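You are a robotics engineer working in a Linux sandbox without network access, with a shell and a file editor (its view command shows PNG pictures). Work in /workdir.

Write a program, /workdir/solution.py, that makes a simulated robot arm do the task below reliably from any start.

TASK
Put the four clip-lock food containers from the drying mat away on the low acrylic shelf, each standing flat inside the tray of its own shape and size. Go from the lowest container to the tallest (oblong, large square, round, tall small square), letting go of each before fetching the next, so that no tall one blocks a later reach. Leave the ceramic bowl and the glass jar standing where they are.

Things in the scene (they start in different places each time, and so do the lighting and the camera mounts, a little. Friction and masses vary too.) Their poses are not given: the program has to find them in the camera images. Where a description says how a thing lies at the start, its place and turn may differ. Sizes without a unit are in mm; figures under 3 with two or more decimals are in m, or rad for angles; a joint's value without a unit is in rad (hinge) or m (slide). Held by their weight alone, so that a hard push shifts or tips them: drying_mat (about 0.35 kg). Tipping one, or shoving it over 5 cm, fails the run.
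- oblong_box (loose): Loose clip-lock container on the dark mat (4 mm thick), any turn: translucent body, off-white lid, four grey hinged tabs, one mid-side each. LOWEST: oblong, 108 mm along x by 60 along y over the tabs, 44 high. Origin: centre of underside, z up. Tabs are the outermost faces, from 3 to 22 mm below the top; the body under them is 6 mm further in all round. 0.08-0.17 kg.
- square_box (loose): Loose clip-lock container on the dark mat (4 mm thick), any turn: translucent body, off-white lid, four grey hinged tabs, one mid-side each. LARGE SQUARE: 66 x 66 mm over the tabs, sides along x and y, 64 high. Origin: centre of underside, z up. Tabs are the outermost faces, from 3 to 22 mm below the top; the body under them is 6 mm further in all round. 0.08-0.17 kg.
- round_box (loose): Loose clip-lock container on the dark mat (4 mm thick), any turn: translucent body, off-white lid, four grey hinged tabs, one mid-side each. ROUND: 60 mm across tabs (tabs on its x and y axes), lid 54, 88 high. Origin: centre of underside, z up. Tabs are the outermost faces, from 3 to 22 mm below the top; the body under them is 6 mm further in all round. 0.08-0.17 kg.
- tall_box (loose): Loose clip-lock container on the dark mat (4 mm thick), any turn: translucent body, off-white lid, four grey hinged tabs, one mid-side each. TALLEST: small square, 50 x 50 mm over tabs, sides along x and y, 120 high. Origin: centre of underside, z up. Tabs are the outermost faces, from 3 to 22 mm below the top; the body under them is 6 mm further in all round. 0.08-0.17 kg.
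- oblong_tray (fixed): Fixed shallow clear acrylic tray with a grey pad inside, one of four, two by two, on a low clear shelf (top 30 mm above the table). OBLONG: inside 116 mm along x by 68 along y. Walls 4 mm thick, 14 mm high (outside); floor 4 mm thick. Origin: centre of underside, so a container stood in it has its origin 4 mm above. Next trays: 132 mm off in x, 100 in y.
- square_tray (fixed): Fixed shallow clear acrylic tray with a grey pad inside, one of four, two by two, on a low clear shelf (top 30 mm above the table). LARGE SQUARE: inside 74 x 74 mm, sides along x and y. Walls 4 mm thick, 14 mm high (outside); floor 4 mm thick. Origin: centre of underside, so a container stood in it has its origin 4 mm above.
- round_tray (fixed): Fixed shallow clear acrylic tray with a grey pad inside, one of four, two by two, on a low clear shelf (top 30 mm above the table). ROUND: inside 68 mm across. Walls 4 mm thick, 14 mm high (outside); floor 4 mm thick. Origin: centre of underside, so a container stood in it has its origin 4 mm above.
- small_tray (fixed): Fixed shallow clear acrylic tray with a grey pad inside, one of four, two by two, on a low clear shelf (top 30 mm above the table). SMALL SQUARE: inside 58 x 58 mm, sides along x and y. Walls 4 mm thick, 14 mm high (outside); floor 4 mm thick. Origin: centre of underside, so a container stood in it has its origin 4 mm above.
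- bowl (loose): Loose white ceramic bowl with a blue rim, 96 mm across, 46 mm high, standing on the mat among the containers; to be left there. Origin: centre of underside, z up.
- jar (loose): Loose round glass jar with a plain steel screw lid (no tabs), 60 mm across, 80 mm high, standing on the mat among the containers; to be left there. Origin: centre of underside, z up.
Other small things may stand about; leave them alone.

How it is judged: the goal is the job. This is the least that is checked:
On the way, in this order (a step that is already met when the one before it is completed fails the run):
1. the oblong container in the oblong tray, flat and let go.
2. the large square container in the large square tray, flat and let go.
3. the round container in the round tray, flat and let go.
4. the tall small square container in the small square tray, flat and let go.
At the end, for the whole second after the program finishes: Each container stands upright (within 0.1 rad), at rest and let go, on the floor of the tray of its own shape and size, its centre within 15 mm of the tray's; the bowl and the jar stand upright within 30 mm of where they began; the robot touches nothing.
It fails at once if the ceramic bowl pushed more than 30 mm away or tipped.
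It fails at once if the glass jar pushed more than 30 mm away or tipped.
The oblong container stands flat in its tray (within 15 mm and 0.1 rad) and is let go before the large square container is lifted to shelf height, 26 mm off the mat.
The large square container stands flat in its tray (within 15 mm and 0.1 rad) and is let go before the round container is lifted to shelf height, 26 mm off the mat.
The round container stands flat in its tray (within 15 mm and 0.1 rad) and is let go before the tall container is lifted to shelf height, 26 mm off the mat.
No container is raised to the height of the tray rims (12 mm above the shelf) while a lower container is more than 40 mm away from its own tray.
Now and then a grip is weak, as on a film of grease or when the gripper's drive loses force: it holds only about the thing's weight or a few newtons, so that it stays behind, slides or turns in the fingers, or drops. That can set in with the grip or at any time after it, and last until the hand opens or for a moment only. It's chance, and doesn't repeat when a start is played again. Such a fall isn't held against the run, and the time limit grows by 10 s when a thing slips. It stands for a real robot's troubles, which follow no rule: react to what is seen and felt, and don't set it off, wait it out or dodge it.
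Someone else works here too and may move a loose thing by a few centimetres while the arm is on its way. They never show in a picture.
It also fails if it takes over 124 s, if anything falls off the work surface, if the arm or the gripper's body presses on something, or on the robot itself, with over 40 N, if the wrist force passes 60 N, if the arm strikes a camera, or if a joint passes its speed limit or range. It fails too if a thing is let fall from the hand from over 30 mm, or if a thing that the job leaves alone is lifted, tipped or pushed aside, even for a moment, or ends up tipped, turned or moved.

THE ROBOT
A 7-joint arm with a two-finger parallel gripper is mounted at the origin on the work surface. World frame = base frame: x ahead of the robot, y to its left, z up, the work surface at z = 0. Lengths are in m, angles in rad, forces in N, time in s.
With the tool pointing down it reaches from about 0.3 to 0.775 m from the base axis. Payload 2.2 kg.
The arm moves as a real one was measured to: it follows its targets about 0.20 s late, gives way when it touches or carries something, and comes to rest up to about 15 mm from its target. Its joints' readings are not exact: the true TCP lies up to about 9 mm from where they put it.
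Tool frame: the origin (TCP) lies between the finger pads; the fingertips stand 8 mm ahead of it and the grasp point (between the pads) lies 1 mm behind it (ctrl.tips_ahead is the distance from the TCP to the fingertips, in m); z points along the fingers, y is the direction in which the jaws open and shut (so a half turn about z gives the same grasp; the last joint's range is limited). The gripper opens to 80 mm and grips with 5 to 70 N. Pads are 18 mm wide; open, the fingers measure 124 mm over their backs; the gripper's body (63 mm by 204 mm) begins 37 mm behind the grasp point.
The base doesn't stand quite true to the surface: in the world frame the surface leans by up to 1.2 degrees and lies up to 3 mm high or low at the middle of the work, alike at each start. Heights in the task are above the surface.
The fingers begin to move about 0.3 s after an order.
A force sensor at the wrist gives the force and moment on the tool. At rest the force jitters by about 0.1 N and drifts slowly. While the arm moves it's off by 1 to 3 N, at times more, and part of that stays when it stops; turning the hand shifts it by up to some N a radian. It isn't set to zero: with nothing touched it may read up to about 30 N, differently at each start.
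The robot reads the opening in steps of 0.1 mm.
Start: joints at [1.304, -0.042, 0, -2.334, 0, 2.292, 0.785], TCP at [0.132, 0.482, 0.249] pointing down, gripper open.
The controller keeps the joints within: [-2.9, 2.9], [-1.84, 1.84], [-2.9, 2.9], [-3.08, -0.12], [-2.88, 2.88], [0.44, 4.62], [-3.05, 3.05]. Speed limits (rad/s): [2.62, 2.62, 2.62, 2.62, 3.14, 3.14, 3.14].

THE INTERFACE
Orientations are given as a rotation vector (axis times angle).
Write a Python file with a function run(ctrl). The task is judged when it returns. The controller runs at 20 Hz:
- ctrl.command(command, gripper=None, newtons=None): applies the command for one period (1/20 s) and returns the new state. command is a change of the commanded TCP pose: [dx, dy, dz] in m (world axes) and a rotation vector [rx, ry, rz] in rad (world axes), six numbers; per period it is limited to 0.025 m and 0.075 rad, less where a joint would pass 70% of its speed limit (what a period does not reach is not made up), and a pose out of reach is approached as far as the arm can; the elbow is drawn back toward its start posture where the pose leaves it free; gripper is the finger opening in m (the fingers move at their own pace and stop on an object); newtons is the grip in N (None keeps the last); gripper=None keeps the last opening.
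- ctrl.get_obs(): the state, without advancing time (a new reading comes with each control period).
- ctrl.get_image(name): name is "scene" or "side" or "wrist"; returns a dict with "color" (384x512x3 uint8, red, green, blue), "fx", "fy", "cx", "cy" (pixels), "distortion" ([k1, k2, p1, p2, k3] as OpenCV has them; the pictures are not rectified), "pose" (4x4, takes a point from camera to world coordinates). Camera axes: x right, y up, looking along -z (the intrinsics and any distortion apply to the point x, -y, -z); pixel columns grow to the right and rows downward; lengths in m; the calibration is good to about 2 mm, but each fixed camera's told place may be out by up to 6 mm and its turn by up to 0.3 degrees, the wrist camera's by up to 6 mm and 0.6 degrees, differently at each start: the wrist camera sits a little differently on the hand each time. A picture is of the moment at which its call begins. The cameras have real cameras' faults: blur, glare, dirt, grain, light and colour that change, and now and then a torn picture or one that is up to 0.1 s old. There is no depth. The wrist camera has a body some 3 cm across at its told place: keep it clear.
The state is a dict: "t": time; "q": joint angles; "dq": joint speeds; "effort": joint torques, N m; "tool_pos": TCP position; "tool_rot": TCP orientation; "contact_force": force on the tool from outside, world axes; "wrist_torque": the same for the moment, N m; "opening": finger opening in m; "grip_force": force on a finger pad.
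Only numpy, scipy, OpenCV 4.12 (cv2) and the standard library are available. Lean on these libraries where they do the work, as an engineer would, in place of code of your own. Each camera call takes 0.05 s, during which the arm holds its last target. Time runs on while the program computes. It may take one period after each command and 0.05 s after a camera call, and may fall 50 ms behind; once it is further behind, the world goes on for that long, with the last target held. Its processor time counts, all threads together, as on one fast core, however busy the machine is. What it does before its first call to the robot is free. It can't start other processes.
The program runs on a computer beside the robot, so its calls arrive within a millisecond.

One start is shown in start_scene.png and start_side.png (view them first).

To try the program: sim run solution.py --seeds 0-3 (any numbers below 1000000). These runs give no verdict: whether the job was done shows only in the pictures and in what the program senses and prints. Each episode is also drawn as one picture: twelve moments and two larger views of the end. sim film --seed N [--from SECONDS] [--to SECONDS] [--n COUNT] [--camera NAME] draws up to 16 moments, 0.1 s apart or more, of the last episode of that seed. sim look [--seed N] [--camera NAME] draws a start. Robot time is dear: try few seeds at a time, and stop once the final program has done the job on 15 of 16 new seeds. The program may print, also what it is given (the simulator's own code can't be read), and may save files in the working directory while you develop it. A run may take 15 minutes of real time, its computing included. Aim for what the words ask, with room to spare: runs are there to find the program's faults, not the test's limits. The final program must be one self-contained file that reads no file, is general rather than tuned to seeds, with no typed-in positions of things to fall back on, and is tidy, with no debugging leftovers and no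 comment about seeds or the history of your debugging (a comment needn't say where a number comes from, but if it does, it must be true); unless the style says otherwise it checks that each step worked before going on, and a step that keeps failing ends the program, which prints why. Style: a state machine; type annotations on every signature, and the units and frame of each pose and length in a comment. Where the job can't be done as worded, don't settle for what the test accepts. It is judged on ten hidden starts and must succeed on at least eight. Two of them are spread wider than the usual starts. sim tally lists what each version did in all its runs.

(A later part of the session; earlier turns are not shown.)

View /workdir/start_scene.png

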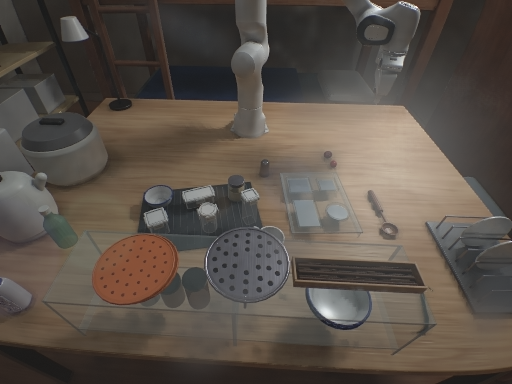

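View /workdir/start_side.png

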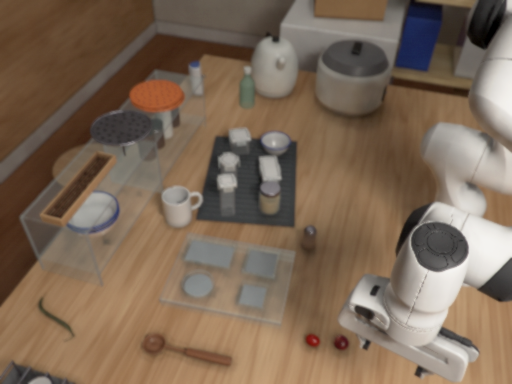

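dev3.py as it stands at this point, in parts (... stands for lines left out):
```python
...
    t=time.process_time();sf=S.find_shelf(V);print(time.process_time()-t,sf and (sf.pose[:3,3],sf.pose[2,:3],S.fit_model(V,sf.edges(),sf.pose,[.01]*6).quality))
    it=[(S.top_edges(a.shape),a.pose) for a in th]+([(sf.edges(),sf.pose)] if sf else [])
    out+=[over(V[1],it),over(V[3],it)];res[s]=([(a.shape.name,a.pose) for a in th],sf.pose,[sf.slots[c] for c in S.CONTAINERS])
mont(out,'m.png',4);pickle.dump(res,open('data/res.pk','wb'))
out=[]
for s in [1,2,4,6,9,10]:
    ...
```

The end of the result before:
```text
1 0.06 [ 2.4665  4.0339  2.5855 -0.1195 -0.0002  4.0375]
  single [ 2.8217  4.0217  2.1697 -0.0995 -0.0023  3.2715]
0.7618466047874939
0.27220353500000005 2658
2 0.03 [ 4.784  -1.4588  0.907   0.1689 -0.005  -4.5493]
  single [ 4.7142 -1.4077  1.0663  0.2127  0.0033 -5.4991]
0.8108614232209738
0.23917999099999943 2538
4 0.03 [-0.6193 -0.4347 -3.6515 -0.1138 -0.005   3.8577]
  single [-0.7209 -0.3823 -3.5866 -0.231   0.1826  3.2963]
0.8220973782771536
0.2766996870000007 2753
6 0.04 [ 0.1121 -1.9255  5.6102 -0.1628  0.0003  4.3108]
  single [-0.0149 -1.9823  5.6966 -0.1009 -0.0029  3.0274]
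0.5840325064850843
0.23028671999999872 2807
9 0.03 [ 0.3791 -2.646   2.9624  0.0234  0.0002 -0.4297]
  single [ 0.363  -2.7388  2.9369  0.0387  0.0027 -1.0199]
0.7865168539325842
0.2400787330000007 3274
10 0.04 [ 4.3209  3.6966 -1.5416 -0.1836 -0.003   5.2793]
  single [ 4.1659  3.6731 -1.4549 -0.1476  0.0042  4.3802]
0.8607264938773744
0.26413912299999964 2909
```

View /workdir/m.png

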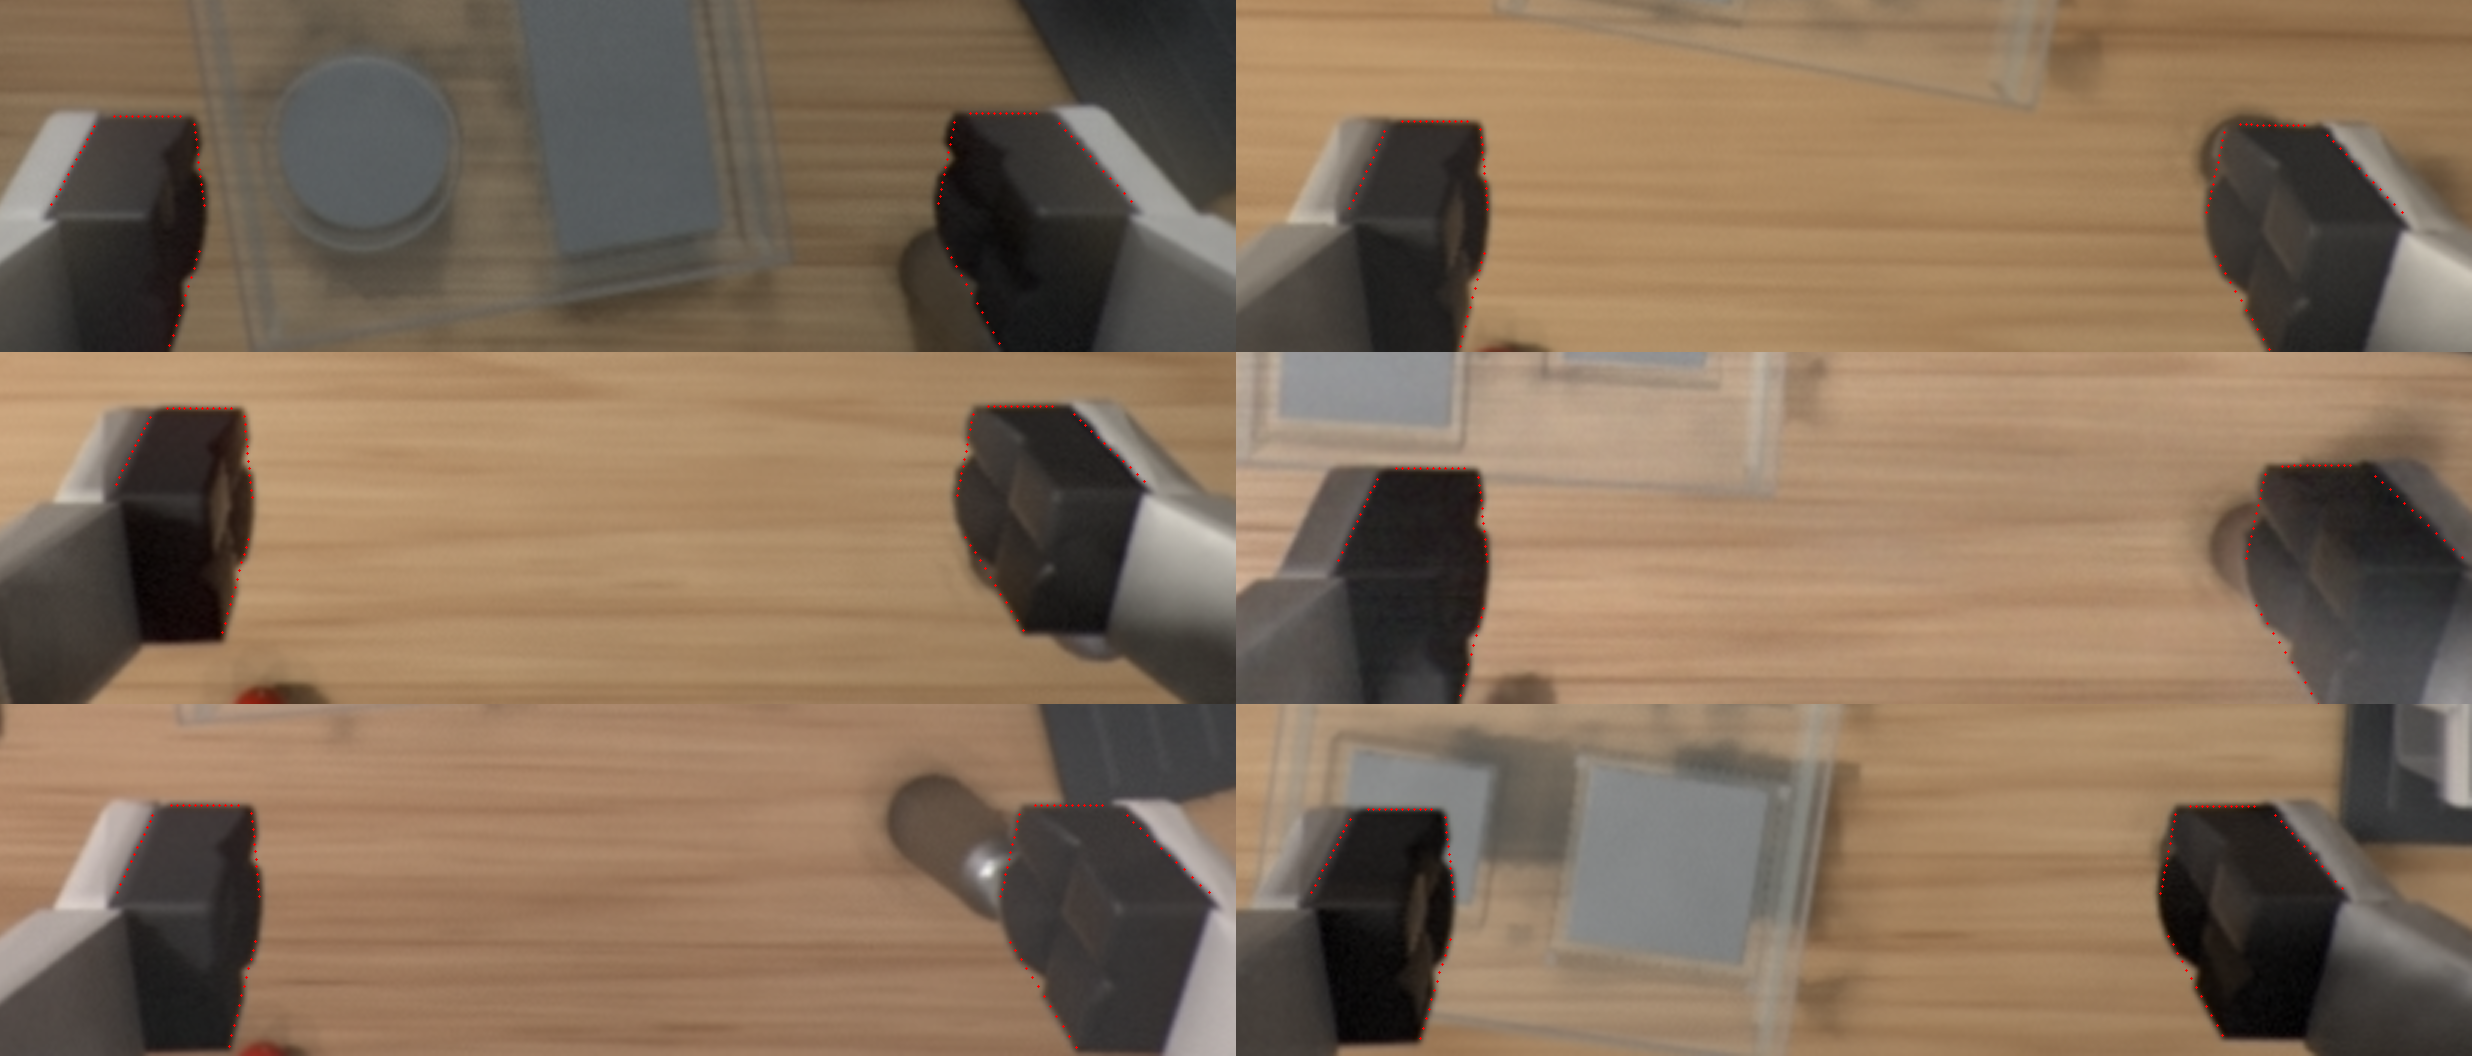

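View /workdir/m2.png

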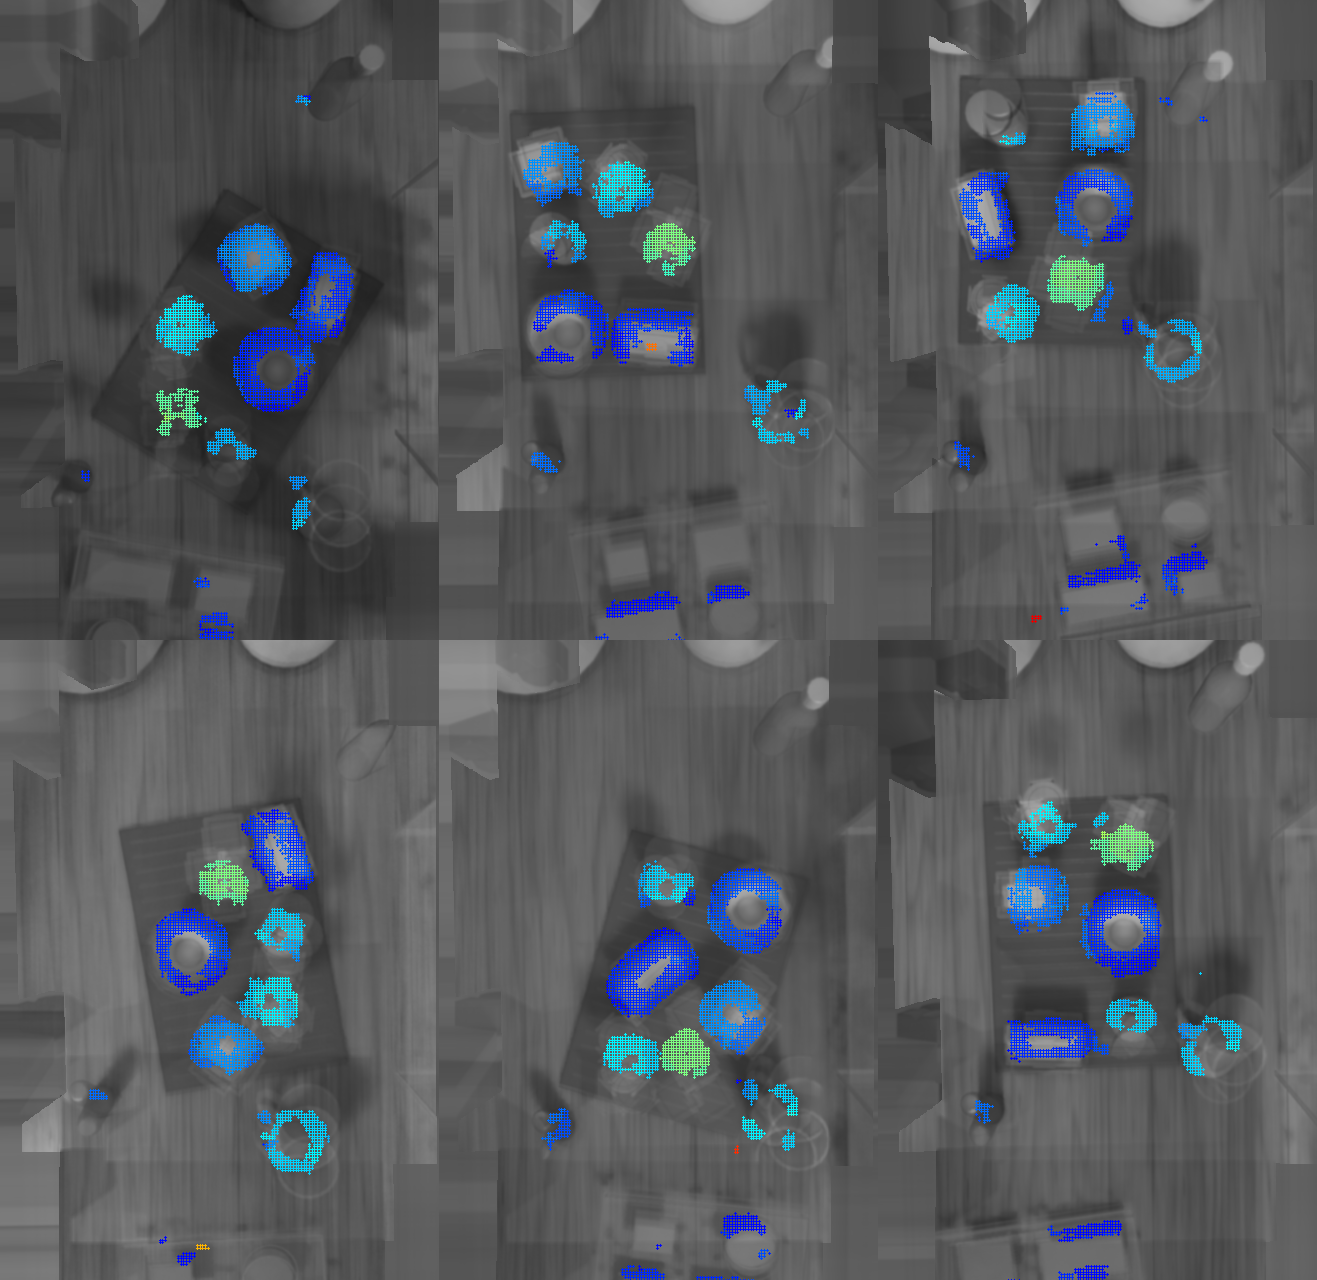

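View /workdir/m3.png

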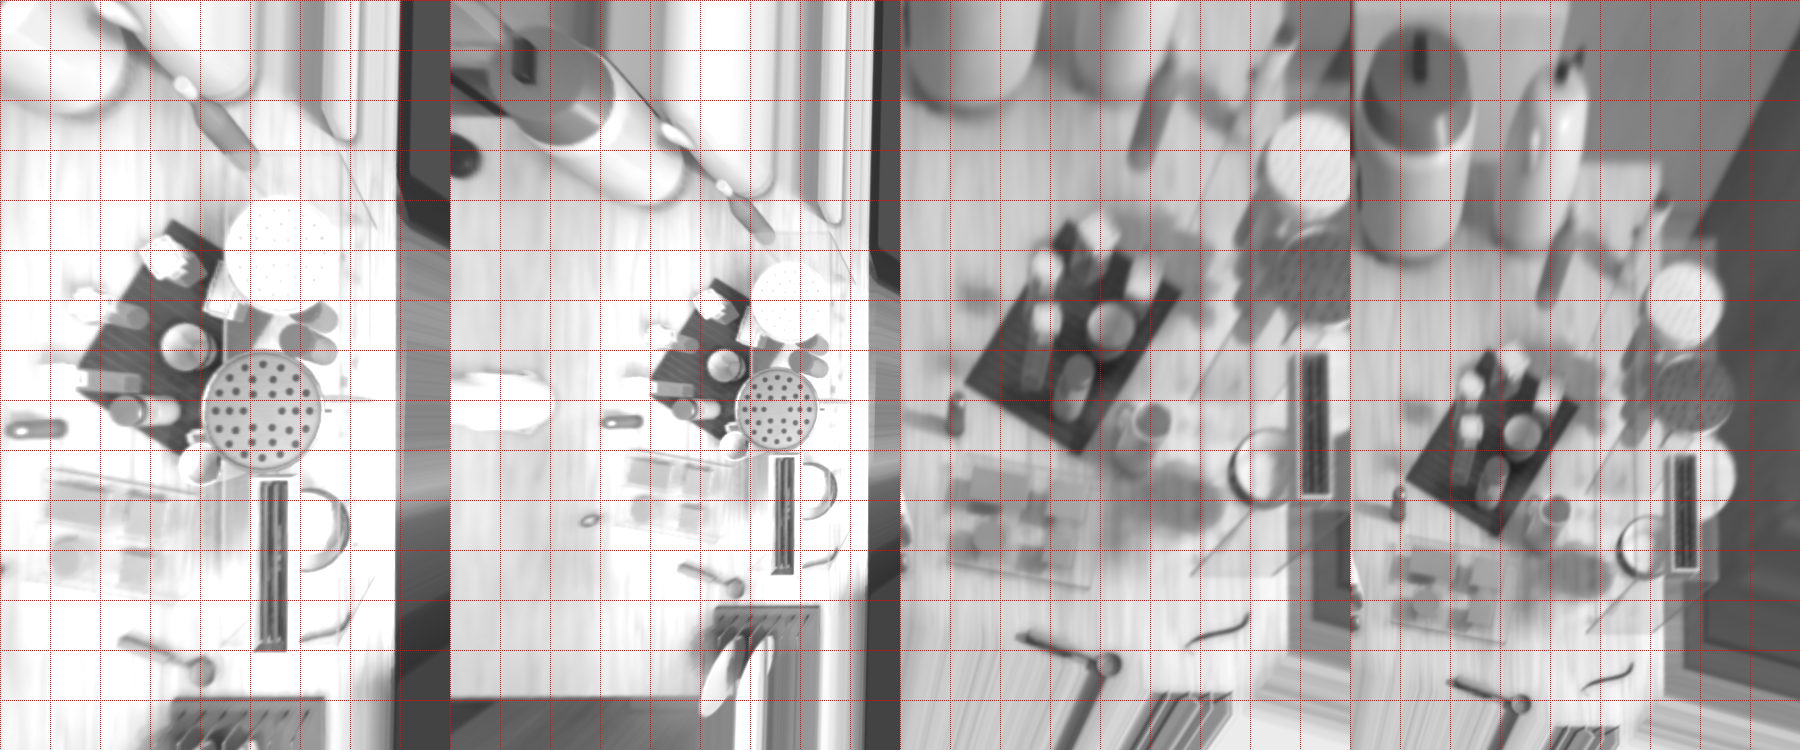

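```bash
cd /workdir; sed -i 's/^WORK_AREA = .*/WORK_AREA = (0.24, 0.78, -0.58, 0.52)  # m, world x from, x to, y from, y to: what is surveyed/' parts/a_head.py
cat > parts/c_plan.py <<'E'


# -------------------------------------------------------------------------------------- planning
# A "hand" is [x, y, z, yaw, lean]: the TCP (m, world), the heading of the tool's x axis (rad, not
# wrapped) and how far the fingers swing from straight down towards that heading (rad).
JOINT_LIMITS = np.array([[-2.9, -1.84, -2.9, -3.08, -2.88, 0.44, -3.05], [2.9, 1.84, 2.9, -0.12, 2.88, 4.62, 3.05]])
# The arm's modified Denavit-Hartenberg rows: a (m), d (m), alpha (quarter turns); the last is the TCP.
LINKS = ((0, 0.333, 0), (0, 0, -1), (0, 0.316, 1), (0.0825, 0, 1), (-0.0825, 0.384, -1), (0, 0, 1),
         (0.088, 0, 1), (0, 0.2112, 0))
# Bounds (m, tool frame) of the gripper's body, the wrist above it, and the camera.
BODY_BOXES = [np.array([[-0.032, -0.103, -0.130], [0.032, 0.103, -0.038]]),
              np.array([[-0.055, -0.055, -0.280], [0.055, 0.055, -0.100]]),
              np.array([[0.0, -0.040, -0.110], [0.100, 0.010, -0.062]])]
WIDE_OPEN = 0.080  # m
TRAVEL_MARGIN = 0.022  # m, kept from everything while moving sideways
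HOVER = 0.024  # m, of a container's underside over the tray's floor before it is set down


def hand_pose(hand: Array) -> Array:
    """World pose of the tool for a hand."""
    c, s = np.cos(hand[4]), np.sin(hand[4])
    pose = make_pose(hand[:3], hand[3])
    pose[:3, :3] = pose[:3, :3] @ np.array([[c, 0, s], [0, -1, 0], [s, 0, -c]])
    return pose


def raised(hand: Array, rise: float) -> Array:
    """The same hand, higher by rise (m, world z)."""
    return hand + [0.0, 0.0, rise, 0.0, 0.0]


def nearest_turn(yaw: float, near: float, period: float = 2 * np.pi) -> float:
    """The angle yaw + k * period that is closest to near (all rad)."""
    return near + (yaw - near + period / 2) % period - period / 2


def link_poses(joints: Array) -> Array:
    """World poses of the seven links and of the tool at joint angles (rad)."""
    pose, poses = np.eye(4), []
    for (a, d, quarter), angle in zip(LINKS, (*joints, -np.pi / 4)):
        c, s, ca, sa = np.cos(angle), np.sin(angle), 1 - abs(quarter), quarter
        pose = pose @ np.array([[c, -s, 0, a], [s * ca, c * ca, -sa, -d * sa], [s * sa, c * sa, ca, d * ca], [0, 0, 0, 1]])
        poses.append(pose)
    return np.array(poses)


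def joints_after(joints: Array, start: Array, end: Array) -> Array | None:
    """Joint angles (rad) after a straight move between two hands; None if a joint nears its limit."""
    for share in (*np.linspace(0.1, 1, 10), 1, 1, 1):
        poses = link_poses(joints)
        error = pose_error(hand_pose(start + share * (end - start)), poses[7])
        axes = poses[:7, :3, 2]
        jacobian = np.c_[np.cross(axes, poses[7, :3, 3] - poses[:7, :3, 3]), axes].T
        drift = -0.1 * joints[2] * np.eye(7)[2]  # the controller draws the elbow back
        joints = joints + drift + jacobian.T @ np.linalg.solve(jacobian @ jacobian.T + 1e-4 * np.eye(6),
                                                               error - jacobian @ drift)
        if np.any(joints < JOINT_LIMITS[0] + 0.15) or np.any(joints > JOINT_LIMITS[1] - 0.15):
            return None
    return joints if np.linalg.norm(error) < 0.003 else None


def forearm_clearance(joints: Array, cloud: Array) -> float:
    """Distance (m) from the forearm and wrist joint, at joint angles (rad), to world points or the surface."""
    poses = link_poses(joints)
    wrist, along, across = poses[4, :3, 3], poses[4, :3, 2], poses[4, :3, 1]
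    centres = np.array([wrist - 0.02 * across, wrist + 0.07 * across, wrist - 0.1 * along + 0.06 * across,
                        wrist - 0.2 * along, wrist - 0.3 * along])
    return float(min(np.linalg.norm(cloud[:, None] - centres, axis=2).min(), centres[:, 2].min()) - 0.062)


def clearance(hands: Array, boxes: Sequence[Array], cloud: Array) -> Array:
    """For each hand, the distance (m; negative inside) from boxes in the tool frame to world points."""
    poses = np.array([hand_pose(hand) for hand in hands], np.float32)
    reach = max(np.linalg.norm(corners(box), axis=1).max() for box in boxes) + 0.04
    low, high = poses[:, :3, 3].min(axis=0) - reach, poses[:, :3, 3].max(axis=0) + reach
    near = cloud[np.all((cloud > low) & (cloud < high), axis=1)].astype(np.float32)
    local = poses[:, :3, :3].transpose(0, 2, 1) @ (near.T - poses[:, :3, 3:])
    least = np.full(len(poses), 0.04)
    for box in np.asarray(boxes, np.float32):
        outside = np.abs(local - box.mean(axis=0)[:, None]) - (box[1] - box[0])[:, None] / 2
        distance = np.sqrt((np.maximum(outside, 0) ** 2).sum(axis=1)) + np.minimum(outside.max(axis=1), 0)
        least = np.minimum(least, distance.min(axis=1, initial=1.0))
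    return least


def columns(tops: Array, step: float) -> Array:
    """World points (m) every step (m) from each of the given ones down to near the surface."""
    points = (tops[:, None] - np.arange(0, 0.3, step)[:, None] * [0, 0, 1]).reshape(-1, 3)
    return points[points[:, 2] > 0.012]


def thing_cloud(thing: Thing) -> Array:
    """World points (m) on the top and sides of a thing."""
    shape = thing.shape
    rim = outline(np.subtract(shape.half, LID_INSET if shape.tab else 0.0), shape.is_round, 0.008)[0]
    top = 0.5 * rim[::2]
    if shape.tab:
        tabs = outline(shape.half, False, 0.008)[0]
        top = np.vstack([top, tabs[np.abs(tabs[:, :2]).min(axis=1) < shape.tab + 0.002] - [0, 0, 0.003]])
    sides = [rim - [0, 0, depth] for depth in np.arange(0, shape.height - 0.01, 0.012)]
    return apply(thing.pose, np.vstack([top, *sides]))


def fence() -> Array:
    """World points (m) on the far and side borders of the surveyed area; anything may stand beyond."""
    x0, x1, y0, y1 = WORK_AREA
    points = outline(((x1 - x0) / 2, (y1 - y0) / 2), False, 0.025)[0] + [(x0 + x1) / 2, (y0 + y1) / 2, 0.22]
    return columns(points[points[:, 0] > x0 + 0.01], 0.03)


@dataclass
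class Scene:
    """What is known to stand on the table."""
    things: dict[Shape, Thing]
    shelf: Shelf
    clutter: Array = field(default_factory=lambda: np.zeros((0, 3)))  # m, world: points on other things

    def add_clutter(self, points: Array) -> None:
        """Keep those world points (m) that no known thing explains, as columns down to the surface."""
        for thing in self.things.values():
            local = np.abs(apply(np.linalg.inv(thing.pose), points)[:, :2])
            points = points[np.linalg.norm(np.maximum(local - thing.shape.half, 0), axis=1) > 0.016]
        local = np.abs(apply(np.linalg.inv(self.shelf.pose), points)[:, :2])
        points = points[np.any(local > TRAY_PITCH + 0.015, axis=1)]
        points = points[np.argsort(-points[:, 2])]
        tops = points[np.unique(np.round(points[:, :2] / 0.01), axis=0, return_index=True)[1]]
        self.clutter = columns(tops + [0, 0, 0.004], 0.02)

    def cloud(self, without: Shape | None = None) -> Array:
        """World points (m) on everything but one container."""
        x, y = np.meshgrid(np.linspace(-1, 1, 15) * TRAY_PITCH[0], np.linspace(-1, 1, 11) * TRAY_PITCH[1])
        rims = apply(self.shelf.pose, np.c_[x.ravel(), y.ravel(), np.full(x.size, TRAY_RIM)])
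        return np.vstack([rims, self.clutter,
                          *(thing_cloud(thing) for shape, thing in self.things.items() if shape is not without)])


@dataclass(frozen=True)
class Grasp:
    """How the hand takes a container."""
    heading: float  # rad, of the hand from the container's x axis
    lean: float  # rad
    back: float  # m, of the TCP behind the container's centre, along the heading
    depth: float  # m, of the TCP below the lid's top
    opening: float  # m, on the way in and out
    width: float  # m, between the fingers once they hold

    def hand(self, pose: Array, near: float) -> Array:
        """The hand for a container at a world pose, with its yaw within half a turn of near (rad)."""
        yaw = nearest_turn(yaw_of(pose) + self.heading, near)
        return np.r_[pose[:3, 3] - (self.back * np.cos(yaw), self.back * np.sin(yaw), self.depth), yaw, self.lean]


def grasp_options(shape: Shape) -> Iterator[tuple[Grasp, float]]:
    """The ways to take a container, each with a cost for being less secure than the plain grasp."""
    width = 2 * shape.half[1]
    spots = [(back, depth, width, 40 * abs(back) + 120 * (0.013 - depth))
             for back in (-0.007, 0.0, 0.007) for depth in (0.013, 0.009, 0.005)]
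    if shape.half[0] > shape.tab + 0.035:  # there is room for the pads beside the tab, on the lid's edge
        spots += [(back, 0.006, width - 2 * LID_INSET, 1.5 + 50 * back) for back in (0.031, 0.040)]
    for heading, lean, (back, depth, held, cost) in itertools.product(
            np.arange(0, 2 * np.pi - 1e-6, shape.turn), (0.0, 0.25, 0.45, 0.65, 0.8, 0.95), spots):
        if back >= 0 or lean == 0:
            yield Grasp(heading, lean, back, depth, min(held + 0.018, WIDE_OPEN), held), cost + 1.2 * lean


def crowding(room: Array | float, wanted: float) -> Array | float:
    """Cost of having less room (m) than wanted (m)."""
    return 6.0 * (np.maximum(wanted - room, 0.0) / wanted) ** 2


def hand_costs(hands: Array, opening: float, cloud: Array) -> tuple[Array, Array]:
    """For each hand at an opening (m), its least clearance (m) from world points, and what crowding costs."""
    body, fingers = clearance(hands, BODY_BOXES, cloud), clearance(hands, finger_boxes(opening), cloud)
    border = np.maximum(clearance(hands, BODY_BOXES, fence()), 0.0)
    return np.minimum(body, fingers + 0.002), crowding(body, 0.018) + crowding(fingers, 0.010) + crowding(border, 0.02)


def hand_over(held: Array, target: Array, near: float, turn: float) -> Array:
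    """The hand that stands a container upright at a world pose, up to a multiple of turn (rad).

    held is the container's pose in the tool frame; the hand's yaw is the one closest to near (rad).
    """
    lean = np.arctan2(held[0, 2], -held[2, 2])
    offset = hand_pose(np.array([0, 0, 0, 0, lean])) @ held
    yaw = nearest_turn(yaw_of(target) - yaw_of(offset), near, turn)
    return np.r_[target[:3, 3] - apply(make_pose((0, 0, 0), yaw), offset[:3, 3]), yaw, lean]


def plan_placing(scene: Scene, shape: Shape, held: Array, opening: float, start: Array,
                 joints: Array) -> tuple[Array, float] | None:
    """The hand that stands a container in its tray, and its cost; None if there is none.

    held is its pose in the tool frame, opening (m) the one to let go with; the arm comes from the
    hand start, at joint angles joints (rad).
    """
    target = scene.shelf.tray(shape) @ make_pose((0, 0, shape.height))
    nearest = hand_over(held, target, start[3], shape.turn)[3]
    yaws = nearest + np.arange(-2 * np.pi, 2 * np.pi + 1e-6, shape.turn)
    hands = np.array([hand_over(held, target, yaw, shape.turn) for yaw in yaws])
    cloud = scene.cloud(without=shape)
    room, costs = hand_costs(hands, opening, cloud)
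    costs = costs + 0.2 * np.abs(yaws - start[3]) + 0.15 * np.abs(yaws)
    for index in np.argsort(costs):
        reached = joints_after(joints, start, hands[index]) if room[index] > 0.004 else None
        if reached is not None and forearm_clearance(reached, np.vstack([cloud, fence()])) > 0.012:
            return hands[index], float(costs[index])
    return None


def plan_grasp(scene: Scene, thing: Thing, start: Array, joints: Array) -> tuple[Grasp, Array]:
    """The best grasp and its hand, for an arm that comes from the hand start at joint angles (rad)."""
    grasps, costs = zip(*grasp_options(thing.shape))
    hands = np.array([grasp.hand(thing.pose, start[3]) for grasp in grasps])
    cloud = scene.cloud(without=thing.shape)
    cloud = cloud[np.linalg.norm(cloud[:, :2] - thing.pose[:2, 3], axis=1) < 0.33]
    room, crowded = hand_costs(hands, max(grasp.opening for grasp in grasps), cloud)
    own = clearance(hands, BODY_BOXES, thing_cloud(thing))
    costs = np.array(costs) + crowded + crowding(own, 0.008) + 0.15 * (np.abs(hands[:, 3] - start[3]) + np.abs(hands[:, 3]))
    surroundings = np.vstack([scene.cloud(without=thing.shape), fence()])
    for index in np.argsort(costs):
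        if room[index] < 0.003 or own[index] < 0.003:
            continue
        for yaw in (hands[index, 3], hands[index, 3] - 2 * np.pi * np.sign(hands[index, 3])):
            hand = grasps[index].hand(thing.pose, yaw)
            reached = joints_after(joints, start, hand)
            if reached is None or forearm_clearance(reached, surroundings) < 0.012:
                continue
            held = np.linalg.inv(hand_pose(hand)) @ make_pose(thing.pose[:3, 3], yaw_of(thing.pose))
            if plan_placing(scene, thing.shape, held, grasps[index].opening, hand, reached):
                return grasps[index], hand
    raise Failure(f"the gripper has no room to take the {thing.shape.name} container")


def plan_route(start: Array, end: Array, boxes: Sequence[Array], cloud: Array) -> list[Array]:
    """Hands that lead up, across and down, as low as keeps boxes (m, tool frame) clear of world points."""
    count = int(max(np.linalg.norm(end[:2] - start[:2]) / 0.02, np.abs(end[3:] - start[3:]).max() / 0.15)) + 2
    line = np.linspace(start, end, count)
    for z in np.arange(max(start[2], end[2]), 0.42, 0.012):
        line[:, 2] = z
        if clearance(line, boxes, cloud[cloud[:, 2] > z - 0.17]).min() >= TRAVEL_MARGIN:
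            break
    return [line[0], line[-1], end]
E
cat > parts/d_arm.py <<'E'


# --------------------------------------------------------------------------------------- the arm
PERIOD = 0.05  # s
LAG = 4  # periods by which the arm follows its targets
GRIP = 45.0  # N


def trajectory(start: Array, stops: Sequence[Array], speed: float) -> Array:
    """One hand per period, from start through stops with rounded corners, at up to speed (m/s)."""
    legs, begin, previous = [], 0.0, 0.0
    for leg in np.diff([start, *stops], axis=0):
        length, angle = np.linalg.norm(leg[:3]), np.linalg.norm(leg[3:])
        if length + angle > 1e-4:
            duration = max(1.57 * length / speed, np.sqrt(4.0 * length), 1.57 * angle / 1.25, np.sqrt(angle), 0.15)
            begin += previous - 0.25 * min(previous, duration)
            legs.append((begin, duration, leg))
            previous = duration
    times = np.arange(PERIOD, begin + previous + 1.5 * PERIOD, PERIOD)
    path = np.tile(start, (len(times), 1))
    for begin, duration, leg in legs:
        path += np.outer(0.5 - 0.5 * np.cos(np.pi * np.clip((times - begin) / duration, 0, 1)), leg)
    return path


class Arm:
    """Moves the hand, works the gripper and takes wrist pictures."""

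    def __init__(self, ctrl: Any) -> None:
        self.ctrl = ctrl
        self.state = ctrl.get_obs()
        self.sent = self.tool()  # commanded pose of the tool, in the world
        self.hand = np.r_[self.sent[:3, 3], yaw_of(self.sent), 0.0]  # where the hand is meant to be
        self.recent = [self.hand] * (LAG + 3)
        self.trim = np.zeros(6)  # m and rad, world axes: added to the command against the arm's sag
        self.opening = WIDE_OPEN  # m, commanded
        picture = ctrl.get_image("wrist")
        self.mount = np.linalg.inv(self.sent) @ picture["pose"]  # the camera's pose in the tool frame
        self.intrinsics = np.array([[picture["fx"], 0, picture["cx"]], [0, picture["fy"], picture["cy"]], [0, 0, 1]])
        self.rectify = cv2.initUndistortRectifyMap(self.intrinsics, np.asarray(picture["distortion"]), None,
                                                   self.intrinsics, picture["color"].shape[1::-1], cv2.CV_32FC1)

    def tool(self) -> Array:
        """Measured pose of the tool, in the world."""
        pose = make_pose(self.state["tool_pos"])
        pose[:3, :3] = cv2.Rodrigues(np.asarray(self.state["tool_rot"], float))[0]
        return pose

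    def force(self) -> Array:
        """Force on the tool (N, world axes), with the sensor's unknown offset."""
        return np.asarray(self.state["contact_force"])

    def step(self, hand: Array, correct: bool = False) -> None:
        """Command a hand for one period; if correct, also work off the error that the arm is left with."""
        self.hand, self.recent = hand, [*self.recent[1:], hand]
        motion = np.abs(hand - self.recent[0]) / (PERIOD * (LAG + 2))
        if motion[:3].max() > 0.15:
            self.trim *= 0.9
        elif correct and motion.max() < 0.08:
            error = pose_error(hand_pose(self.recent[-LAG - 1]), self.tool())
            limit = np.repeat([0.015, 0.04], 3)
            self.trim = np.clip(self.trim + 0.14 * error, -limit, limit)
        target = hand_pose(hand)
        target[:3, 3] += self.trim[:3]
        target[:3, :3] = cv2.Rodrigues(self.trim[3:])[0] @ target[:3, :3]
        self.state = self.ctrl.command(pose_error(target, self.sent), self.opening, GRIP)
        self.sent = target

    def move(self, stops: Sequence[Array], speed: float = 0.5, stop_if: Callable[[], bool] | None = None,
             correct: bool = False) -> bool:
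        """Pass through hands at up to speed (m/s) and come to rest; False if stop_if cut that short."""
        path = trajectory(self.hand, stops, speed)
        for count, hand in enumerate([*path, *[stops[-1]] * 14]):
            self.step(hand, correct)
            if stop_if and stop_if():
                return False
            if count >= len(path) + LAG and np.abs(self.state["dq"]).max() < 0.02:
                break
        return True

    def settle(self, tolerance: float) -> None:
        """Hold the hand until the TCP is within tolerance (m) of it, for at most a second or so."""
        for _ in range(24):
            error = pose_error(hand_pose(self.hand), self.tool())
            if np.linalg.norm(error[:3]) < tolerance and np.abs(error[3:]).max() < 0.015:
                return
            self.step(self.hand, correct=True)

    def halt(self) -> None:
        """Make the place where the TCP is now its target, so that it presses no further."""
        self.move([np.r_[self.state["tool_pos"], self.hand[3:]]])

    def set_opening(self, opening: float) -> float:
        """Move the fingers towards an opening (m) and return the one (m) at which they stop."""
        self.opening, readings = opening, []
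        while len(readings) < 10 or (len(readings) < 40 and np.ptp(readings[-3:]) > 0.0004):
            self.step(self.hand)
            readings.append(self.state["opening"])
        return readings[-1]

    def look(self, frames: int = 3) -> View:
        """A wrist picture; the median of several frames is free of tears."""
        pictures = [self.ctrl.get_image("wrist")["color"] for _ in range(frames)]
        if frames > 1:
            self.state = self.ctrl.get_obs()
        colour = np.sort(pictures, axis=0)[frames // 2]
        return View(cv2.remap(colour, *self.rectify, cv2.INTER_LINEAR), self.intrinsics, self.tool(), self.mount,
                    self.state["opening"])

    def hand_viewing(self, point: Sequence[float], distance: float, yaw: float, lean: float) -> Array:
        """The hand (yaw, lean in rad) whose camera looks at a world point (m) from a distance (m)."""
        hand = np.array([0, 0, 0, yaw, lean], float)
        hand[:3] = point - apply(hand_pose(hand) @ self.mount, np.array([0, 0, -distance]))
        return hand
E
cat > parts/e_task.py <<'E'


# ------------------------------------------------------------------------------ the state machine
# Points (m, world x and y) over which the camera passes to see all of the work area twice or more.
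SURVEY_STOPS = ((0.50, 0.30), (0.50, 0.10), (0.46, -0.12), (0.46, -0.32), (0.57, -0.42), (0.63, -0.28),
                (0.63, -0.12), (0.62, 0.04))
SURVEY_HEIGHT = 0.46  # m, of the camera over the surface
CAMERA_LEAN = 0.36  # rad, the hand's lean at which the camera looks straight down
BUMP = 8.0  # N, a change of force that means the hand has met something
MAX_TRIES = 5  # approaches to one container


class State(Enum):
    SURVEY = auto()
    INSPECT = auto()
    APPROACH = auto()
    GRASP = auto()
    CARRY = auto()
    SET_DOWN = auto()
    PUT_BACK = auto()
    RELEASE = auto()
    SEARCH = auto()
    REVIEW = auto()
    DONE = auto()


class Job:
    """One method per state; each does its step, checks it and returns the next state."""

    def __init__(self, ctrl: Any) -> None:
        self.arm = Arm(ctrl)
        self.scene: Scene
        self.grasp: Grasp
        self.shape = CONTAINERS[0]  # the container being worked on
        self.pick = self.arm.hand  # the hand that takes it
        self.held = np.eye(4)  # its pose in the tool frame while it is held
        self.tries = dict.fromkeys(CONTAINERS, 0)
        self.handlers: dict[State, Callable[[], State]] = {
            State.SURVEY: self.survey, State.INSPECT: self.inspect, State.APPROACH: self.approach,
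            State.GRASP: self.take, State.CARRY: self.carry, State.SET_DOWN: self.set_down,
            State.PUT_BACK: self.put_back, State.RELEASE: self.release, State.SEARCH: self.search,
            State.REVIEW: self.review}

    # ---- helpers
    def say(self, message: str) -> None:
        """Print a line of the log."""
        print(f"{self.arm.state['t']:6.1f} s  {self.shape.name}: {message}")

    def travel(self, end: Array) -> None:
        """Take the empty hand to a hand, over everything in between."""
        boxes = BODY_BOXES + finger_boxes(WIDE_OPEN)
        self.arm.move(plan_route(self.arm.hand, end, boxes, self.scene.cloud()))

    def sweep(self, stops: Sequence[Sequence[float]]) -> list[View]:
        """Pictures from high above points (m, world x and y), looking straight down."""
        views = []
        for x, y in stops:
            hand = self.arm.hand_viewing((x, y, 0.0), SURVEY_HEIGHT, 0.0, CAMERA_LEAN)
            clear = raised(self.arm.hand, max(0.24 - self.arm.hand[2], 0.0))
            self.arm.move([clear, hand])
            views.append(self.arm.look())
        return views

    def refit(self, view: View, thing: Thing) -> Thing | None:
        """A thing's pose afresh from a close view, if it is still within a few mm of where it was."""
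        lean = 0.002 if thing.shape.tab else 0.0005
        slack = (0.02, 0.02, 0.01, lean, lean, 0.3) if thing.shape.tab else (0.02, 0.02, 0.0003, lean, lean, lean)
        fit = fit_model([view], top_edges(thing.shape), thing.pose, slack, (0.008, 0.005, 0.003, 0.002))
        good = fit.sight > 0.35 and fit.quality > (0.6 if thing.shape.tab else 0.45)
        return Thing(thing.shape, fit.pose, fit.quality) if good else None

    def relocate(self, view: View, thing: Thing) -> Thing | None:
        """A thing's pose afresh from a close view, even if someone has moved it by some cm."""
        others = [other for other in self.scene.things.values() if other.shape is not thing.shape]
        found = self.refit(view, thing)
        if found and found.quality > (0.8 if thing.shape.tab else 0.45):
            return found
        return find_thing([view], thing.shape, area_round(thing.pose, 0.12), thing.pose[2, 3], others) or found

    def see_held(self, view: View) -> Array | None:
        """The held container's pose in the tool frame; None if it is not near where it was."""
        start = view.tool @ self.held
        across = int(abs(self.held[1, 1]) < 0.7)  # which of its axes runs along the pads
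        slack = np.array([0.002, 0.002, 0.01, 0.003, 0.003, 0.03])
        slack[across], slack[4 - across] = 0.01, 0.1
        fit = fit_model([view], top_edges(self.shape), start, slack, (0.005, 0.003, 0.002))
        return np.linalg.inv(view.tool) @ fit.pose if fit.quality > 0.5 and fit.sight > 0.2 else None

    def refit_shelf(self, view: View) -> None:
        """Place the shelf afresh from a close view, in which containers may hide some of the pads."""
        shelf = self.scene.shelf
        for thing in self.scene.things.values():
            if gap(thing.pose, shelf.pose) < 0.16:
                view.hide(thing.pose, solid(thing.shape) + [[-0.003], [0.003]])
        fit = fit_model([view], shelf.edges(), shelf.pose, (0.004, 0.004, 0.001, 0.002, 0.002, 0.005),
                        (0.007, 0.004, 0.003, 0.002))
        if fit.quality > 0.45 and fit.sight > 0.12:
            shelf.pose = fit.pose

    def in_tray(self, thing: Thing) -> bool:
        """Whether a container stands flat on the floor of its tray."""
        offset = np.linalg.inv(self.scene.shelf.tray(thing.shape)) @ thing.pose
        return bool(np.linalg.norm(offset[:2, 3]) < 0.011 and offset[2, 3] < thing.shape.height + 0.0065
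                    and tilt_of(offset) < 0.08)

    def lower(self, hand: Array, limit: float) -> bool:
        """Go slowly down to a hand; False, and at rest, if the force changed by over limit (N) first."""
        before = self.arm.force()
        if self.arm.move([hand], 0.05, lambda: np.linalg.norm(self.arm.force() - before) > limit, correct=True):
            return True
        self.arm.halt()
        return False

    def touch_down(self, hand: Array) -> bool:
        """Lower the held container until it is supported, at most to a hand; False if it never was."""
        arm, before, pressed = self.arm, self.arm.force()[2], 0
        for z in [*np.arange(arm.hand[2], hand[2], -0.025 * PERIOD), *[hand[2]] * (LAG + 2)]:
            arm.step(np.r_[hand[:2], z, hand[3:]], correct=pressed == 0)
            pressed = pressed + 1 if arm.force()[2] - before > 3.5 else 0
            if pressed >= 2:
                arm.move([np.r_[hand[:2], arm.state["tool_pos"][2] - 0.001, hand[3:]]])
                return True
        return False

    # ---- states
    def survey(self) -> State:
        """Calibrate the wrist camera, then find the things, the trays and the clutter."""
        start = self.arm.look()
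        views = self.sweep(SURVEY_STOPS)
        mount = calibrate_mount([start, *views[:2]])
        if mount is None:
            mount = calibrate_mount(views)
        if mount is None:
            raise Failure("the fingers cannot be made out in the wrist picture")
        self.arm.mount = mount
        for view in views:
            view.set_mount(mount)
        shelf = find_shelf(views)
        if shelf is None:
            raise Failure("the trays cannot be found")
        things: dict[Shape, Thing] = {}
        for shape in (*CONTAINERS[::-1], BOWL, JAR):
            mat = [thing.pose[2, 3] - thing.shape.height for thing in things.values()] or [MAT_TOP]
            thing = find_thing(views, shape, WORK_AREA, np.mean(mat) + shape.height, list(things.values()))
            if thing:
                things[shape] = thing
            elif shape.tab:
                raise Failure(f"the {shape.name} container cannot be found")
        align_views(views, list(things.values()), shelf)
        self.scene = Scene(things, shelf)
        self.scene.add_clutter(find_clutter(views))
        return State.INSPECT

    def inspect(self) -> State:
        """Look at the container and its neighbours from close by, and choose the grasp."""
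        arm, things = self.arm, self.scene.things
        self.tries[self.shape] += 1
        if self.tries[self.shape] > MAX_TRIES:
            raise Failure(f"the {self.shape.name} container is not in its tray after {MAX_TRIES} tries")
        _, pick = plan_grasp(self.scene, things[self.shape], arm.hand, arm.state["q"])
        post = arm.hand_viewing(things[self.shape].pose[:3, 3], 0.25, *pick[3:])
        cloud = self.scene.cloud()
        while clearance(post[None], BODY_BOXES + finger_boxes(WIDE_OPEN), cloud)[0] < TRAVEL_MARGIN:
            post = raised(post, 0.01)
        arm.opening = WIDE_OPEN
        self.travel(post)
        view = arm.look()
        target = self.relocate(view, things[self.shape])
        if target is None:
            self.say("not where it was")
            return State.SEARCH
        things[self.shape] = target
        for thing in list(things.values()):
            in_sight = view.sample("light", apply(thing.pose, top_edges(thing.shape)[0].points)[None])[1].mean()
            if thing is not target and in_sight > 0.6:
                things[thing.shape] = self.relocate(view, thing) or thing
        self.grasp, self.pick = plan_grasp(self.scene, target, arm.hand, arm.state["q"])
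        return State.APPROACH

    def approach(self) -> State:
        """Bring the open fingers just over the lid, aim again, and go down round the container."""
        arm, things = self.arm, self.scene.things
        rise = self.grasp.depth + 0.022
        arm.opening = self.grasp.opening
        above = np.r_[self.pick[:2], arm.hand[2], self.pick[3:]]
        route = plan_route(arm.hand, above, BODY_BOXES + finger_boxes(WIDE_OPEN), self.scene.cloud())
        arm.move([*route[:2], raised(self.pick, rise)], 0.25)
        seen = self.refit(arm.look(), things[self.shape])
        if seen is None or gap(seen.pose, things[self.shape].pose) > 0.007:
            self.say("moved while the hand came down")
            return State.INSPECT
        things[self.shape] = seen
        self.pick = self.grasp.hand(seen.pose, self.pick[3])
        arm.move([raised(self.pick, rise - 0.006)], correct=True)
        arm.settle(0.002)
        if not self.lower(self.pick, BUMP):
            self.say("the hand met something on the way down")
            arm.move([raised(self.pick, rise)], 0.1)
            return State.INSPECT
        arm.settle(0.002)
        return State.GRASP

    def take(self) -> State:
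        """Close the fingers, and check by their opening and by sight that they hold the container."""
        arm = self.arm
        width = arm.set_opening(0.0)
        self.held = np.linalg.inv(arm.tool()) @ self.scene.things[self.shape].pose
        held = self.see_held(arm.look())
        if held is None or abs(width - self.grasp.width) > 0.007:
            self.say(f"bad grasp, fingers {1000 * width:.0f} mm apart")
            return State.RELEASE
        self.held, self.grasp = held, replace(self.grasp, width=width)
        return State.CARRY

    def carry(self) -> State:
        """Lift the container and take it to just over its tray, watching that it stays in the fingers."""
        arm, shape = self.arm, self.shape
        placing = plan_placing(self.scene, shape, self.held, self.grasp.opening, arm.hand, arm.state["q"])
        if placing is None:
            self.say("cannot be set down as it is held")
            return State.RELEASE
        load = apply(self.held, corners(solid(shape)))
        boxes = [*BODY_BOXES, *finger_boxes(self.grasp.width), np.array([load.min(axis=0), load.max(axis=0)])]
        route = plan_route(raised(arm.hand, 0.02), raised(placing[0], HOVER), boxes, self.scene.cloud(without=shape))
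        periods = itertools.count()

        def slipping() -> bool:
            if next(periods) % 4 == 3:
                self.see_held(arm.look(1))
            return arm.state["opening"] < self.grasp.width - 0.012

        if not arm.move(route, 0.35, slipping):
            self.say("lost from the fingers")
            return State.SEARCH
        return State.SET_DOWN

    def set_down(self) -> State:
        """Aim by what is seen of the container and the trays, and lower it onto the tray's floor."""
        arm, shape = self.arm, self.shape
        view = arm.look()
        held = self.see_held(view)
        if held is None:
            self.say("has shifted in the fingers")
        else:
            self.held = held
        self.scene.things[shape] = Thing(shape, view.tool @ self.held)
        self.refit_shelf(view)
        target = self.scene.shelf.tray(shape) @ make_pose((0, 0, shape.height))
        place = hand_over(self.held, target, arm.hand[3], shape.turn)
        arm.move([raised(place, HOVER - 0.006)], correct=True)
        arm.settle(0.002)
        if not self.touch_down(raised(place, -0.010)):
            self.say("felt no floor")
        return State.RELEASE

    def put_back(self) -> State:
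        """Stand a slipping container back where it came from."""
        return State.RELEASE

    def release(self) -> State:
        """Let go, rise clear, and see where the container stands."""
        arm, things = self.arm, self.scene.things
        things[self.shape] = Thing(self.shape, arm.tool() @ self.held)
        arm.set_opening(self.grasp.opening)
        arm.move([raised(arm.hand, self.grasp.depth + 0.04)], 0.2)
        view = arm.look()
        thing = things[self.shape]
        fit = fit_model([view], top_edges(self.shape), thing.pose, (0.02, 0.02, 0.02, 0.1, 0.1, 0.3),
                        (0.008, 0.005, 0.003, 0.002))
        if fit.quality < 0.55:
            return State.INSPECT
        things[self.shape] = Thing(self.shape, fit.pose, fit.quality)
        if not self.in_tray(things[self.shape]):
            return State.INSPECT
        self.say("stands in its tray")
        waiting = [shape for shape in CONTAINERS if not self.in_tray(things[shape])]
        if not waiting:
            return State.REVIEW
        self.shape = waiting[0]
        return State.INSPECT

    def search(self) -> State:
        """Find a container that has been lost from sight."""
        raise Failure("lost")

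    def review(self) -> State:
        """Check from above that all four still stand in their trays."""
        return State.DONE


def run(ctrl: Any) -> None:
    """Put the four containers away; if a step keeps failing, stop and print why."""
    job, state = Job(ctrl), State.SURVEY
    try:
        while state is not State.DONE:
            state = job.handlers[state]()
        print("Done: all four containers stand in their trays.")
    except Failure as failure:
        print(f"Stopped in state {state.name}: {failure}.")
E
cat > dev7.py <<'E'
from devlib import *
q0=np.array([1.304,-0.042,0,-2.334,0,2.292,0.785]);h0=np.array([.132,.482,.249,1.304,0])
h1=np.array([.58,.04,.35,0,.36]);q1=S.joints_after(q0,h0,h1);print(q1)
res=pickle.load(open('data/res.pk','rb'));ALL=(*S.CONTAINERS,S.BOWL,S.JAR)
def plan(sc,verbose=True):
    out=[]
    for sh in S.CONTAINERS:
        t=time.process_time()
        try: g,h=S.plan_grasp(sc,sc.things[sh],h1,q1)
        except S.Failure as e:
            if verbose: print(e)
            out.append(None);sc.things.pop(sh);continue
        t=time.process_time()-t;c=sc.cloud(sh);r=S.clearance(h[None],S.BODY_BOXES,c)[0];rf=S.clearance(h[None],S.finger_boxes(g.opening),c)[0]
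        q=S.joints_after(q1,h1,h);p=S.plan_placing(sc,sh,np.linalg.inv(S.hand_pose(h))@sc.things[sh].pose,g.opening,h,q)
        if verbose: print(f'{sh.name:13s} {t:.2f}s yaw {h[3]:.2f} lean {g.lean} back {g.back} depth {g.depth} room {r*1000:.0f} {rf*1000:.0f} arm {S.forearm_clearance(q,c):.3f} place',p)
        out.append((g.lean,g.back,g.depth,r,rf))
        sc.things[sh]=S.Thing(sh,sc.shelf.tray(sh)@S.make_pose((0,0,sh.height)))
    return out
if __name__=='__main__':
  for s,(th,sp,sl) in res.items():
    print(s);plan(S.Scene({sh:S.Thing(sh,p) for sh,(n,p) in zip(ALL,th)},S.Shelf(sp,dict(zip(S.CONTAINERS,sl)))))
    T=[S.thing_cloud(S.Thing(sh,p))[:,:2] for sh,(n,p) in zip(ALL,th)]
    print(sorted([(round(1000*np.linalg.norm(T[i][:,None]-T[j],axis=2).min()),round(1000*S.gap(th[i][1],th[j][1])),i,j) for i in range(6) for j in range(i)])[:5])
E
python3 dev7.py
```

```text
[ 0.4811 -0.0868 -0.403  -2.22   -0.0997  2.4972  0.9277]
1
oblong        0.03s yaw -1.28 lean 0.45 back 0.04 depth 0.006 room 11 16 arm 0.036 place (array([0.3614, 0.1995, 0.0759, 0.1783, 0.4498]), 0.31776107798920816)
large square  0.03s yaw -0.59 lean 0.0 back 0.0 depth 0.013 room 39 40 arm 0.114 place (array([ 0.5306,  0.2299,  0.0894,  0.1783, -0.0002]), 0.17970865694155613)
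round         0.03s yaw 1.48 lean 0.0 back 0.0 depth 0.013 room 24 40 arm 0.110 place (array([0.3829, 0.3048, 0.1133, 0.1783, 0.    ]), 0.28802681163558413)
tall square   0.03s yaw -0.03 lean 0.0 back 0.0 depth 0.013 room 40 35 arm 0.199 place (array([ 0.5127,  0.3281,  0.1458,  0.1783, -0.    ]), 0.06805067615428907)
[(25, 128, 4, 0), (31, 92, 5, 3), (40, 113, 1, 0), (66, 147, 4, 2), (68, 146, 5, 4)]
2
oblong        0.02s yaw 0.09 lean 0.45 back 0.007 depth 0.013 room 14 40 arm 0.133 place (array([0.506 , 0.2762, 0.0681, 2.9656, 0.45  ]), 1.0195591692304453)
large square  0.03s yaw 1.29 lean 0.45 back 0.007 depth 0.013 room 17 33 arm 0.140 place (array([0.6103, 0.1489, 0.0879, 1.3948, 0.4499]), 0.22943448913873724)
round         0.03s yaw 0.67 lean 0.0 back 0.0 depth 0.013 room 22 25 arm 0.115 place (array([ 0.629 ,  0.2542,  0.1122, -0.176 , -0.    ]), 0.1956192736160218)
tall square   0.02s yaw 0.37 lean 0.0 back 0.0 depth 0.013 room 40 40 arm 0.176 place (array([ 0.4815,  0.1788,  0.1438, -0.176 , -0.    ]), 0.1350153273419471)
[(29, 131, 4, 0), (32, 105, 2, 1), (45, 108, 5, 1), (52, 111, 3, 2), (55, 132, 5, 4)]
4
oblong        0.02s yaw 1.30 lean 0.0 back 0.0 depth 0.013 room 17 40 arm 0.087 place (array([ 0.5418,  0.2314,  0.0662, -0.1714,  0.    ]), 0.3209294512784301)
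large square  0.04s yaw -0.04 lean 0.25 back 0.0 depth 0.013 room 25 13 arm 0.100 place (array([ 0.5247,  0.1328,  0.086 , -0.1714,  0.25  ]), 0.051787956109926044)
round         0.03s yaw 0.08 lean 0.0 back 0.0 depth 0.013 room 31 40 arm 0.178 place (array([ 0.6547,  0.1103,  0.1103, -0.1714, -0.    ]), 0.07518425192145706)
tall square   0.02s yaw 0.23 lean 0.0 back 0.0 depth 0.013 room 40 40 arm 0.231 place (array([0.6717, 0.2087, 0.1425, 2.9702, 0.    ]), 0.992613017231402)
[(37, 110, 4, 3), (42, 106, 3, 2), (43, 125, 4, 1), (46, 133, 5, 0), (65, 152, 2, 0)]
6
oblong        0.02s yaw 1.24 lean 0.45 back 0.04 depth 0.006 room 22 33 arm 0.099 place (array([0.5084, 0.3895, 0.0829, 3.0904, 0.4501]), 0.8330937623696686)
large square  0.03s yaw -0.94 lean 0.0 back 0.0 depth 0.013 room 21 40 arm 0.157 place (array([ 0.6003,  0.3848,  0.0958, -0.0512,  0.    ]), 0.1850656577047207)
round         0.03s yaw 0.13 lean 0.0 back 0.0 depth 0.013 room 37 14 arm 0.175 place (array([ 0.5952,  0.2848,  0.1197, -0.0512, -0.0001]), 0.043441591369543106)
tall square   0.03s yaw -0.10 lean 0.0 back 0.0 depth 0.013 room 40 40 arm 0.187 place (array([ 0.4634,  0.2916,  0.1517, -0.0512, -0.    ]), 0.017765195333899076)
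[(24, 91, 2, 1), (31, 90, 3, 0), (35, 113, 4, 3), (35, 121, 5, 0), (43, 103, 5, 2)]
9
oblong        0.02s yaw 2.41 lean 0.0 back 0.031 depth 0.006 room 9 34 arm 0.077 place (array([0.6121, 0.3382, 0.0826, 0.1047, 0.0001]), 0.47742286668127876)
large square  0.03s yaw -0.88 lean 0.0 back 0.0 depth 0.013 room 29 40 arm 0.082 place (array([ 0.5116,  0.3276,  0.095 ,  0.1047, -0.0002]), 0.21293727003633997)
round         0.03s yaw -0.85 lean 0.45 back 0.0 depth 0.013 room 23 26 arm 0.155 place (array([0.6532, 0.2419, 0.1196, 0.1047, 0.45  ]), 0.2058980089711482)
tall square   0.02s yaw -0.56 lean 0.0 back 0.0 depth 0.013 room 40 40 arm 0.230 place (array([ 0.5218,  0.2281,  0.1509,  0.1047, -0.0001]), 0.14792127347012213)
[(21, 83, 3, 2), (30, 90, 3, 1), (46, 124, 5, 4), (46, 136, 2, 0), (47, 133, 5, 0)]
10
oblong        0.02s yaw 0.04 lean 0.25 back 0.0 depth 0.013 room 33 40 arm 0.151 place (array([ 0.5056,  0.2606,  0.066 , -0.1392,  0.2501]), 0.05647446199758882)
large square  0.03s yaw 1.55 lean 0.0 back 0.0 depth 0.013 room 25 30 arm 0.156 place (array([0.3748, 0.2789, 0.0857, 1.4316, 0.    ]), 0.23790328144902623)
round         0.03s yaw -0.18 lean 0.0 back 0.0 depth 0.013 room 21 40 arm 0.140 place (array([ 0.5194,  0.3596,  0.1101, -0.1392, -0.    ]), 0.028578846511091893)
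tall square   0.02s yaw 0.42 lean 0.0 back 0.0 depth 0.013 room 40 40 arm 0.195 place (array([ 0.3886,  0.3779,  0.1419, -0.1392, -0.    ]), 0.1330648996580814)
[(37, 123, 5, 0), (41, 108, 2, 1), (48, 123, 4, 3), (52, 138, 4, 1), (54, 132, 5, 4)]
```

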